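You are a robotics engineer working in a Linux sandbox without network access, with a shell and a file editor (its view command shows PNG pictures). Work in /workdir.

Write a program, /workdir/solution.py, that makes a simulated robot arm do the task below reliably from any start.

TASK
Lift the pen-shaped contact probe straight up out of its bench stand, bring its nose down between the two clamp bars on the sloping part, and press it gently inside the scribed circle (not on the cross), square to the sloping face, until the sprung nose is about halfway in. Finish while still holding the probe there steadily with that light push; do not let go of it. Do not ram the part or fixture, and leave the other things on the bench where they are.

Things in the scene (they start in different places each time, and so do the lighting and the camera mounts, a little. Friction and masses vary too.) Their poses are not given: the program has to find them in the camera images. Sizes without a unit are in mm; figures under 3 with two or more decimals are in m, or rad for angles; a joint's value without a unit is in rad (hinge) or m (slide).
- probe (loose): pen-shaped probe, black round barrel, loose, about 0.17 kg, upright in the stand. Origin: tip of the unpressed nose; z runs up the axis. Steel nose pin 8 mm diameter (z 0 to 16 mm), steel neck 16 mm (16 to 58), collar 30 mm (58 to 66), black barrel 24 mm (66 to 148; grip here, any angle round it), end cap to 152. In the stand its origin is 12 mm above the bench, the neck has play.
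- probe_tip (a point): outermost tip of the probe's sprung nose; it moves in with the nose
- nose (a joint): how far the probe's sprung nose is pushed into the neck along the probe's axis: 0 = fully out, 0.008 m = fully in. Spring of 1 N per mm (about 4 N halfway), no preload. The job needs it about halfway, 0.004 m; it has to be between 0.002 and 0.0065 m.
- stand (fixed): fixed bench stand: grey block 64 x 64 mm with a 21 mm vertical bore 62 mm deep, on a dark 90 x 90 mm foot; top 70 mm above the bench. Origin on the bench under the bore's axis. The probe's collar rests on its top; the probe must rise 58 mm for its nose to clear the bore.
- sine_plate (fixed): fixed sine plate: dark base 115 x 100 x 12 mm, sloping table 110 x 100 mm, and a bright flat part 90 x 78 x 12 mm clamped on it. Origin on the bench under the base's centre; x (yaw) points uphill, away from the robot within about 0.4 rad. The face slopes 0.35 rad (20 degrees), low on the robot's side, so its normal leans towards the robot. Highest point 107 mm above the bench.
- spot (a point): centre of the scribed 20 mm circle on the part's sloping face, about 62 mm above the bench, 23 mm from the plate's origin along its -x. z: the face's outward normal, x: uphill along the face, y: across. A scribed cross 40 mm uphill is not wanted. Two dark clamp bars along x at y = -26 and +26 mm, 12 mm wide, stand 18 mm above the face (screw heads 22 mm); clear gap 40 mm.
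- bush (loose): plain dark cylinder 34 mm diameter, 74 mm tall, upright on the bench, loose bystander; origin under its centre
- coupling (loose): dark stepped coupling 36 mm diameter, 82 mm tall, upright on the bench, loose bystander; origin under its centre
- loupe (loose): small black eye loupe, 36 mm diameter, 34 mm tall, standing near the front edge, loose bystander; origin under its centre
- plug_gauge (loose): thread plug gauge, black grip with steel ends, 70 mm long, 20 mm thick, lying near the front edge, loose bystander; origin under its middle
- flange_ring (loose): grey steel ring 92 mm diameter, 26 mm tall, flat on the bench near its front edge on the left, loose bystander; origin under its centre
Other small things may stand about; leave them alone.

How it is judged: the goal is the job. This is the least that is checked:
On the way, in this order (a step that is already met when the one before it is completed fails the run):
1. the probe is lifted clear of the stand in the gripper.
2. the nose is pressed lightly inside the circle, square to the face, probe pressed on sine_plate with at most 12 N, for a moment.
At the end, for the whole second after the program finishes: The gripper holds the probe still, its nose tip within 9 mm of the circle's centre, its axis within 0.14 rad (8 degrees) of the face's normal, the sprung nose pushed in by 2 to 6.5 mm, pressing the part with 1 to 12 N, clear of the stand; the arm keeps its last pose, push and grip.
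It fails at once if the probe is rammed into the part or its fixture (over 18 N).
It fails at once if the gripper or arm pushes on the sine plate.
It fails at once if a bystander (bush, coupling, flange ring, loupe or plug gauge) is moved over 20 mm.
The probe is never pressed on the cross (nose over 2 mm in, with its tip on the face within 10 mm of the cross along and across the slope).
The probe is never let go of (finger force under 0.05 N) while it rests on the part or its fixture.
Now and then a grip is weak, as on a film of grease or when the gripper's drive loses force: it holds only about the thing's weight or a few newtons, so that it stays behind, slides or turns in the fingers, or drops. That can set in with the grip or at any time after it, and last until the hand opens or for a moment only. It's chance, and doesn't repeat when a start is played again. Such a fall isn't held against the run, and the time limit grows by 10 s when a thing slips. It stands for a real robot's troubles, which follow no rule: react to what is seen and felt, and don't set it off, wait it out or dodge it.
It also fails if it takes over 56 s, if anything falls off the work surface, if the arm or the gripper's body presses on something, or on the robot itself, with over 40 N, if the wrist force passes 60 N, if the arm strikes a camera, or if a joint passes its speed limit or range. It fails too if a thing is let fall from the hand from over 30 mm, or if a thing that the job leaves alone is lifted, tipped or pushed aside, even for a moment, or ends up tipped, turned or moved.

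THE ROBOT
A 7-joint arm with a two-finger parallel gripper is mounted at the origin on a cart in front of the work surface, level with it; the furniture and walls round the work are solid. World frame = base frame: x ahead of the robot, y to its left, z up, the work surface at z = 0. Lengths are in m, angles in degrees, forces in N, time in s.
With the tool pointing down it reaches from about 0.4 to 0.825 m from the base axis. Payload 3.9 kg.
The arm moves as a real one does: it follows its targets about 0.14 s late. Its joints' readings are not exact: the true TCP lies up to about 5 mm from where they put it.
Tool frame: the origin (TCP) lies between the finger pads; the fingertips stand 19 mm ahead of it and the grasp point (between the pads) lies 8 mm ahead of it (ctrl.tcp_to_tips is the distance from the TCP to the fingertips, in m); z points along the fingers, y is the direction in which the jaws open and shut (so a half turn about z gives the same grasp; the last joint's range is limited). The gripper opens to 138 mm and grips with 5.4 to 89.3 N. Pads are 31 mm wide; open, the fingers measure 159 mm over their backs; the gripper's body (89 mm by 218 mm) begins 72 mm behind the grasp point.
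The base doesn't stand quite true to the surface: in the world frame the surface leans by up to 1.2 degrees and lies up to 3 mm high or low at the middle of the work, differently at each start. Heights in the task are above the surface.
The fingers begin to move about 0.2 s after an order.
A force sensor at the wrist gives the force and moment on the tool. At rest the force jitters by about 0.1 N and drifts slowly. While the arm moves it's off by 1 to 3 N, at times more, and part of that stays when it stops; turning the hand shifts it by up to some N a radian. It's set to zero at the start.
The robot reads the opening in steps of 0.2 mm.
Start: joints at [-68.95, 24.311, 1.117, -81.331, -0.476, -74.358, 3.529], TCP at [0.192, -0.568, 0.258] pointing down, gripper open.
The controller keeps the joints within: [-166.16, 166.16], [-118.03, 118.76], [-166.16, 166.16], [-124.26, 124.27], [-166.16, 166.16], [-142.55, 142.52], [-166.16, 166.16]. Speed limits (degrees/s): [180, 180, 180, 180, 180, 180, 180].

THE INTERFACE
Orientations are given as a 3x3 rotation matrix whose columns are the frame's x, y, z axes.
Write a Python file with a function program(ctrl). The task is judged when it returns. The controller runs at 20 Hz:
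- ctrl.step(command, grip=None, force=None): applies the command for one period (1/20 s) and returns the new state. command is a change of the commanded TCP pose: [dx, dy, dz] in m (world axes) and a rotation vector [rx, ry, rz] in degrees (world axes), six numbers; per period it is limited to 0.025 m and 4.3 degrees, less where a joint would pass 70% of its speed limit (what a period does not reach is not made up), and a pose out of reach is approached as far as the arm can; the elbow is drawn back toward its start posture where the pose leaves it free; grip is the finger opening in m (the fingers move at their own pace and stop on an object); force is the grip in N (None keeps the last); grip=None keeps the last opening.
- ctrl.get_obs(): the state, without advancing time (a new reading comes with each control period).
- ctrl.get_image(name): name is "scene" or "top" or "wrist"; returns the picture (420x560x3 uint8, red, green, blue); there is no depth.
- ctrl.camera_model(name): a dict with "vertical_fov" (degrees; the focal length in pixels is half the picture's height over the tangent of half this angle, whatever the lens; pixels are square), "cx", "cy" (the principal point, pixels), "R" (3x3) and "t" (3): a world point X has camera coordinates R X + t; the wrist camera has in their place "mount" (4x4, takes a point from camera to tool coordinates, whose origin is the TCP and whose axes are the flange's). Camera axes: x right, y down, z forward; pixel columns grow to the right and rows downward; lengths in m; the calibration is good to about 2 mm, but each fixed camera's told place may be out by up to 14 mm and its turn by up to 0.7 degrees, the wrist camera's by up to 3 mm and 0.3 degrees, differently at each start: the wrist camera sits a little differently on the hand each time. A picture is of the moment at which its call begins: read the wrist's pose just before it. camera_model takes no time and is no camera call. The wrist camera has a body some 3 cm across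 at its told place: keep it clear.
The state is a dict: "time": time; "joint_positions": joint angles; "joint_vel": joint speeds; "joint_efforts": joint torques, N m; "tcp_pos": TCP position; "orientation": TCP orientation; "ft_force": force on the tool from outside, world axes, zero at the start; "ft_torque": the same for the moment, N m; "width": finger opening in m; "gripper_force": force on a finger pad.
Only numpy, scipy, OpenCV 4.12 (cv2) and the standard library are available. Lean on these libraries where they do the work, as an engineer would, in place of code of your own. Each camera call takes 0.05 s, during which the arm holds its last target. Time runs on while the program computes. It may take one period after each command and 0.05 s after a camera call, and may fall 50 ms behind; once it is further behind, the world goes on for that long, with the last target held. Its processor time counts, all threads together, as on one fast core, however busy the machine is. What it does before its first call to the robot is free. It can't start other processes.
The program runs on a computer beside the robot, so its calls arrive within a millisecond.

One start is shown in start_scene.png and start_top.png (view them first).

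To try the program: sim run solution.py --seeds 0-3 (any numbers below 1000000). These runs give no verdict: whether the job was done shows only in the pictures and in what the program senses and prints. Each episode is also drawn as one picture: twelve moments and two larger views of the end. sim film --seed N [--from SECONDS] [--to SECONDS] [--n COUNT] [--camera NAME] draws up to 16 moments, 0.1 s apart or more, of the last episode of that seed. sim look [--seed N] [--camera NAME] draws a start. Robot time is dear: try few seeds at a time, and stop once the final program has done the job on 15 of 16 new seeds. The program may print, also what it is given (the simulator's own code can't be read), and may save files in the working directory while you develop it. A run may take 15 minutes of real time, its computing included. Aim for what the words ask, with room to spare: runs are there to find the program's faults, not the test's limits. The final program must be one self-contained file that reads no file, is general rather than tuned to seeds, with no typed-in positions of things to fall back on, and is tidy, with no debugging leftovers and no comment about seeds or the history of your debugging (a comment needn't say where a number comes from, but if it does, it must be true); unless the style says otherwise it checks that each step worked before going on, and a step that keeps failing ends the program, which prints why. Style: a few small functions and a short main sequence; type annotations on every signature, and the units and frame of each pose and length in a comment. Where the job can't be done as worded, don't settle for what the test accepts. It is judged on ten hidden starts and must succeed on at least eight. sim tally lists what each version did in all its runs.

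View /workdir/start_scene.png

View /workdir/start_top.png

```bash
cd /workdir; ls -la; sim --help; sim run --help; sim look --help; sim film --help; nproc; python3 -V
```

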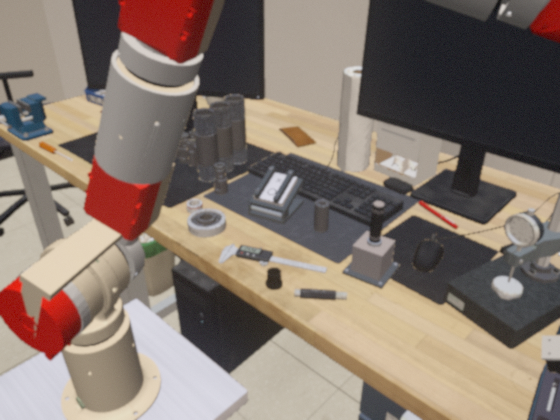

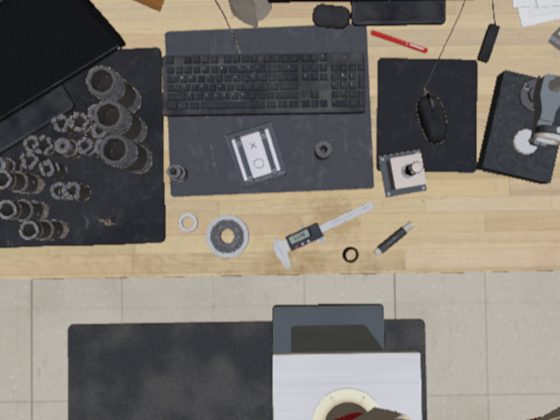

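```text
total 668
drwxr-xr-x  3 agent agent   4096 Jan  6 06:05 .
drwxr-xr-x 23 root  root    4096 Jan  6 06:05 ..
drwxr-xr-x  2 agent agent   4096 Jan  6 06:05 pics
-rw-r--r--  1 agent agent 359812 Jan  1  1970 start_scene.png
-rw-r--r--  1 agent agent 310744 Jan  1  1970 start_top.png
usage: sim [-h] {run,look,film,tally} ...

positional arguments:
  {run,look,film,tally}

options:
  -h, --help            show this help message and exit
usage: sim run [-h] [--seeds SEEDS] [--film] program

positional arguments:
  program

options:
  -h, --help     show this help message and exit
  --seeds SEEDS
  --film
usage: sim look [-h] [--seed SEED] [--camera CAMERA]

options:
  -h, --help       show this help message and exit
  --seed SEED
  --camera CAMERA
usage: sim film [-h] [--seed SEED] [--from START] [--to STOP] [--n N]
                [--camera CAMERA]

options:
  -h, --help       show this help message and exit
  --seed SEED
  --from START
  --to STOP
  --n N
  --camera CAMERA
4
Python 3.13.15
```

```bash
cd /workdir; for s in 1 2 3 4 5 6; do sim look --seed $s --camera top; done; sim look --seed 1 --camera wrist; ls pics
cat > e0.py <<'E'
import numpy as np, cv2
def program(ctrl):
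    for n in ("scene","top","wrist"): print(n, ctrl.camera_model(n))
    print(ctrl.get_obs(), ctrl.tcp_to_tips, [a for a in dir(ctrl) if a[0]!='_'])
E
sim run e0.py --seeds 0
```

```text
picture: /workdir/pics/look_1.png
picture: /workdir/pics/look_2.png
picture: /workdir/pics/look_3.png
picture: /workdir/pics/look_4.png
picture: /workdir/pics/look_5.png
picture: /workdir/pics/look_6.png
picture: /workdir/pics/look_7.png
look_1.png
look_2.png
look_3.png
look_4.png
look_5.png
look_6.png
look_7.png
seed 0: ran (1.3 s)
  peaks (forces smoothed over 0.04 s; joint_speed as a share of its limit): {'wrist_N': 2.7, 'joint_speed': 0.01}
  printed:
    scene {'vertical_fov': 45.96968494029322, 'cx': 269.33406763759837, 'cy': 211.71208047832994, 'R': array([[ 0.68020293, -0.73176493, -0.0429425 ],
           [-0.40287912, -0.32426489, -0.85588591],
           [ 0.61238255,  0.59947674, -0.51537874]]), 't': array([-0.25188179,  0.27853806,  0.77977505])}
    top {'vertical_fov': 36.68170070073851, 'cx': 288.5813920632551, 'cy': 202.93536454948404, 'R': array([[-0.00300117, -0.99994274, -0.01027132],
           [-0.9988066 ,  0.00349816, -0.04871492],
           [ 0.04874806,  0.01011286, -0.99875991]]), 't': array([0.12195347, 0.4978649 , 1.36294343])}
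    wrist {'vertical_fov': 63.32423871499127, 'cx': 283.91449008792057, 'cy': 209.50201885212243, 'mount': array([[-5.92961762e-04, -9.63052391e-01, -2.69313461e-01,
             8.03731024e-02],
           [ 9.99999803e-01, -5.15741261e-04, -3.57485993e-04,
            -7.59908204e-03],
           [ 2.05381676e-04, -2.69313620e-01,  9.63052507e-01,
            -1.59656328e-01],
           [ 0.00000000e+00,  0.00000000e+00,  0.00000000e+00,
             1.00000000e+00]])}
    {'time': 0.0, 'joint_positions': array([-68.68154467,  24.83069689,   1.49325164, -81.7981972 ,
            -0.3242515 , -74.27032611,   3.65302592]), 'joint_vel': array([-0.24153257, -2.08868105, -0.51935727,  2.01001499, -0.94654398,
           -0.8221782 , -0.07435162]), 'joint_efforts': array([-8.86441934e-01, -2.77309389e+01, -1.77235161e+00,  1.22512332e+01,
           -8.30162689e-01, -4.51724828e-02,  4.45816999e-03]), 'tcp_pos': array([ 0.19784443, -0.56374125,  0.24858947]), 'orientation': array([[ 3.27472751e-01, -9.44860168e-01, -9.27927968e-04],
           [-9.44727322e-01, -3.27442889e-01,  1.64754886e-02],
           [-1.58708763e-02, -4.51863466e-03, -9.99863839e-01]]), 'ft_force': array([0., 0., 0.]), 'ft_torque': array([-0.00377017, -0.00243869, -0.00567094]), 'gripper_force': 0.0, 'width': 0.137596} 0.019 ['PlanningError', 'camera_model', 'get_image', 'get_obs', 'step', 'tcp_to_tips']
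1 run
```

```bash
cd /workdir; python3 -c "
import cv2,numpy as np
I=[cv2.imread(f'pics/look_{i}.png') for i in range(1,8)]
print([i.shape for i in I])
I=[cv2.resize(i,(560,420)) for i in I]
cv2.imwrite('m.png',np.vstack([np.hstack(I[0:3]),np.hstack(I[3:6])]))"
```

View /workdir/m.png

View /workdir/pics/look_7.png

```text
[(420, 560, 3), (420, 560, 3), (420, 560, 3), (420, 560, 3), (420, 560, 3), (420, 560, 3), (420, 560, 3)]
```

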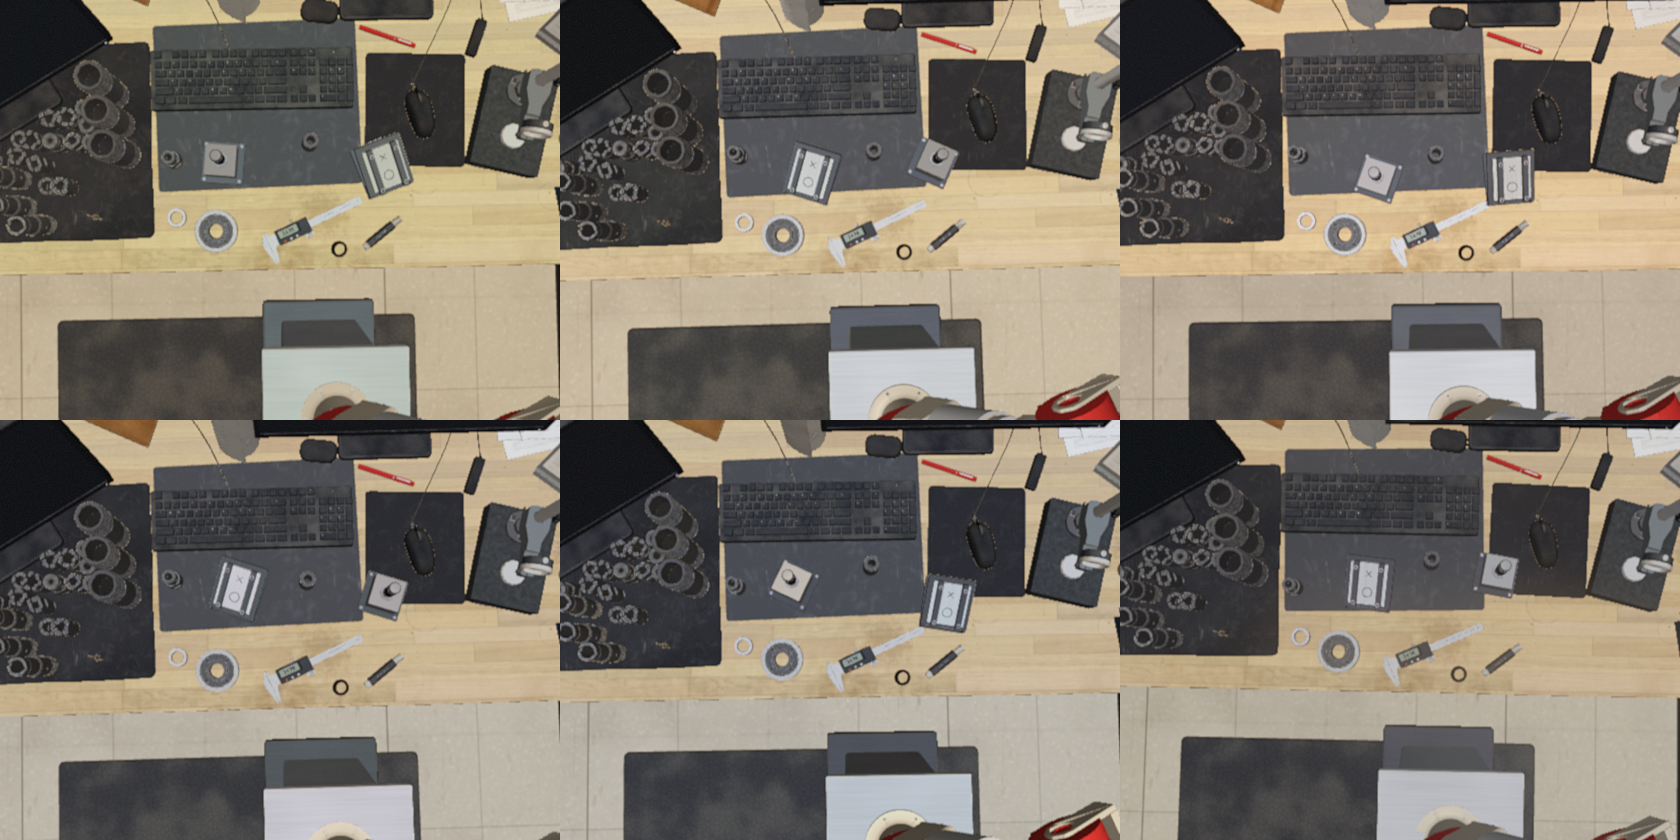

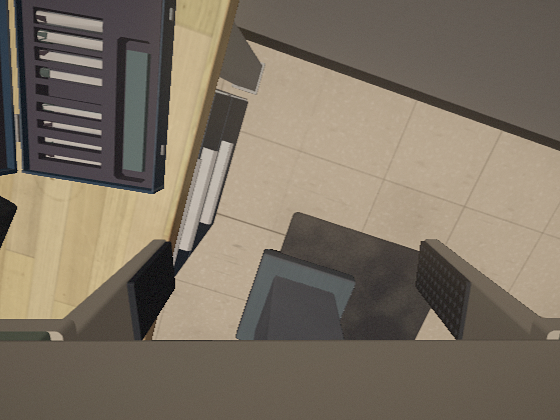

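```bash
cd /workdir; mkdir -p d; cat > e1.py <<'E'
import numpy as np, cv2, pickle, time
def program(ctrl):
    D={n:(ctrl.get_image(n),ctrl.camera_model(n)) for n in ("top","scene")}
    k=int(abs(D['top'][1]['cx'])*1e4)
    pickle.dump(D,open(f'/workdir/d/fix_{k}.pkl','wb')); print(k)
E
sim run e1.py --seeds 0-7 | grep -v peaks; ls d
python3 -c "
import cv2,numpy as np,pickle,glob
O=[]
for f in sorted(glob.glob('d/fix*')):
    im,m=pickle.load(open(f,'rb'))['top']
    F=210/np.tan(np.radians(m['vertical_fov']/2));K=np.array([[F,0,m['cx']],[0,F,m['cy']],[0,0,1]])
    s=.00075
    A=np.array([[0,-s,.7],[-s,0,.36],[0,0,.07]])
    H=K@(m['R']@A+np.outer(m['t'],[0,0,1]))
    O.append(cv2.warpPerspective(im[...,::-1],H,(800,320),flags=cv2.WARP_INVERSE_MAP|cv2.INTER_CUBIC))
cv2.imwrite('m.png',np.vstack([np.hstack(O[i:i+2]) for i in range(0,8,2)]))"
```

View /workdir/m.png

```text
seed 0: ran (1.4 s)
  printed:
    2885813
seed 1: ran (1.4 s)
  printed:
    2885813
seed 2: ran (1.4 s)
  printed:
    2885813
seed 3: ran (1.4 s)
  printed:
    2885813
seed 4: ran (1.4 s)
  printed:
    2885813
seed 5: ran (1.4 s)
  printed:
    2885813
seed 6: ran (1.4 s)
  printed:
    2885813
seed 7: ran (1.4 s)
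  printed:
    2885813
8 run
fix_2885813.pkl
Traceback (most recent call last):
  File "<string>", line 11, in <module>
    cv2.imwrite('m.png',np.vstack([np.hstack(O[i:i+2]) for i in range(0,8,2)]))
                                   ~~~~~~~~~^^^^^^^^^^
ValueError: need at least one array to concatenate
```

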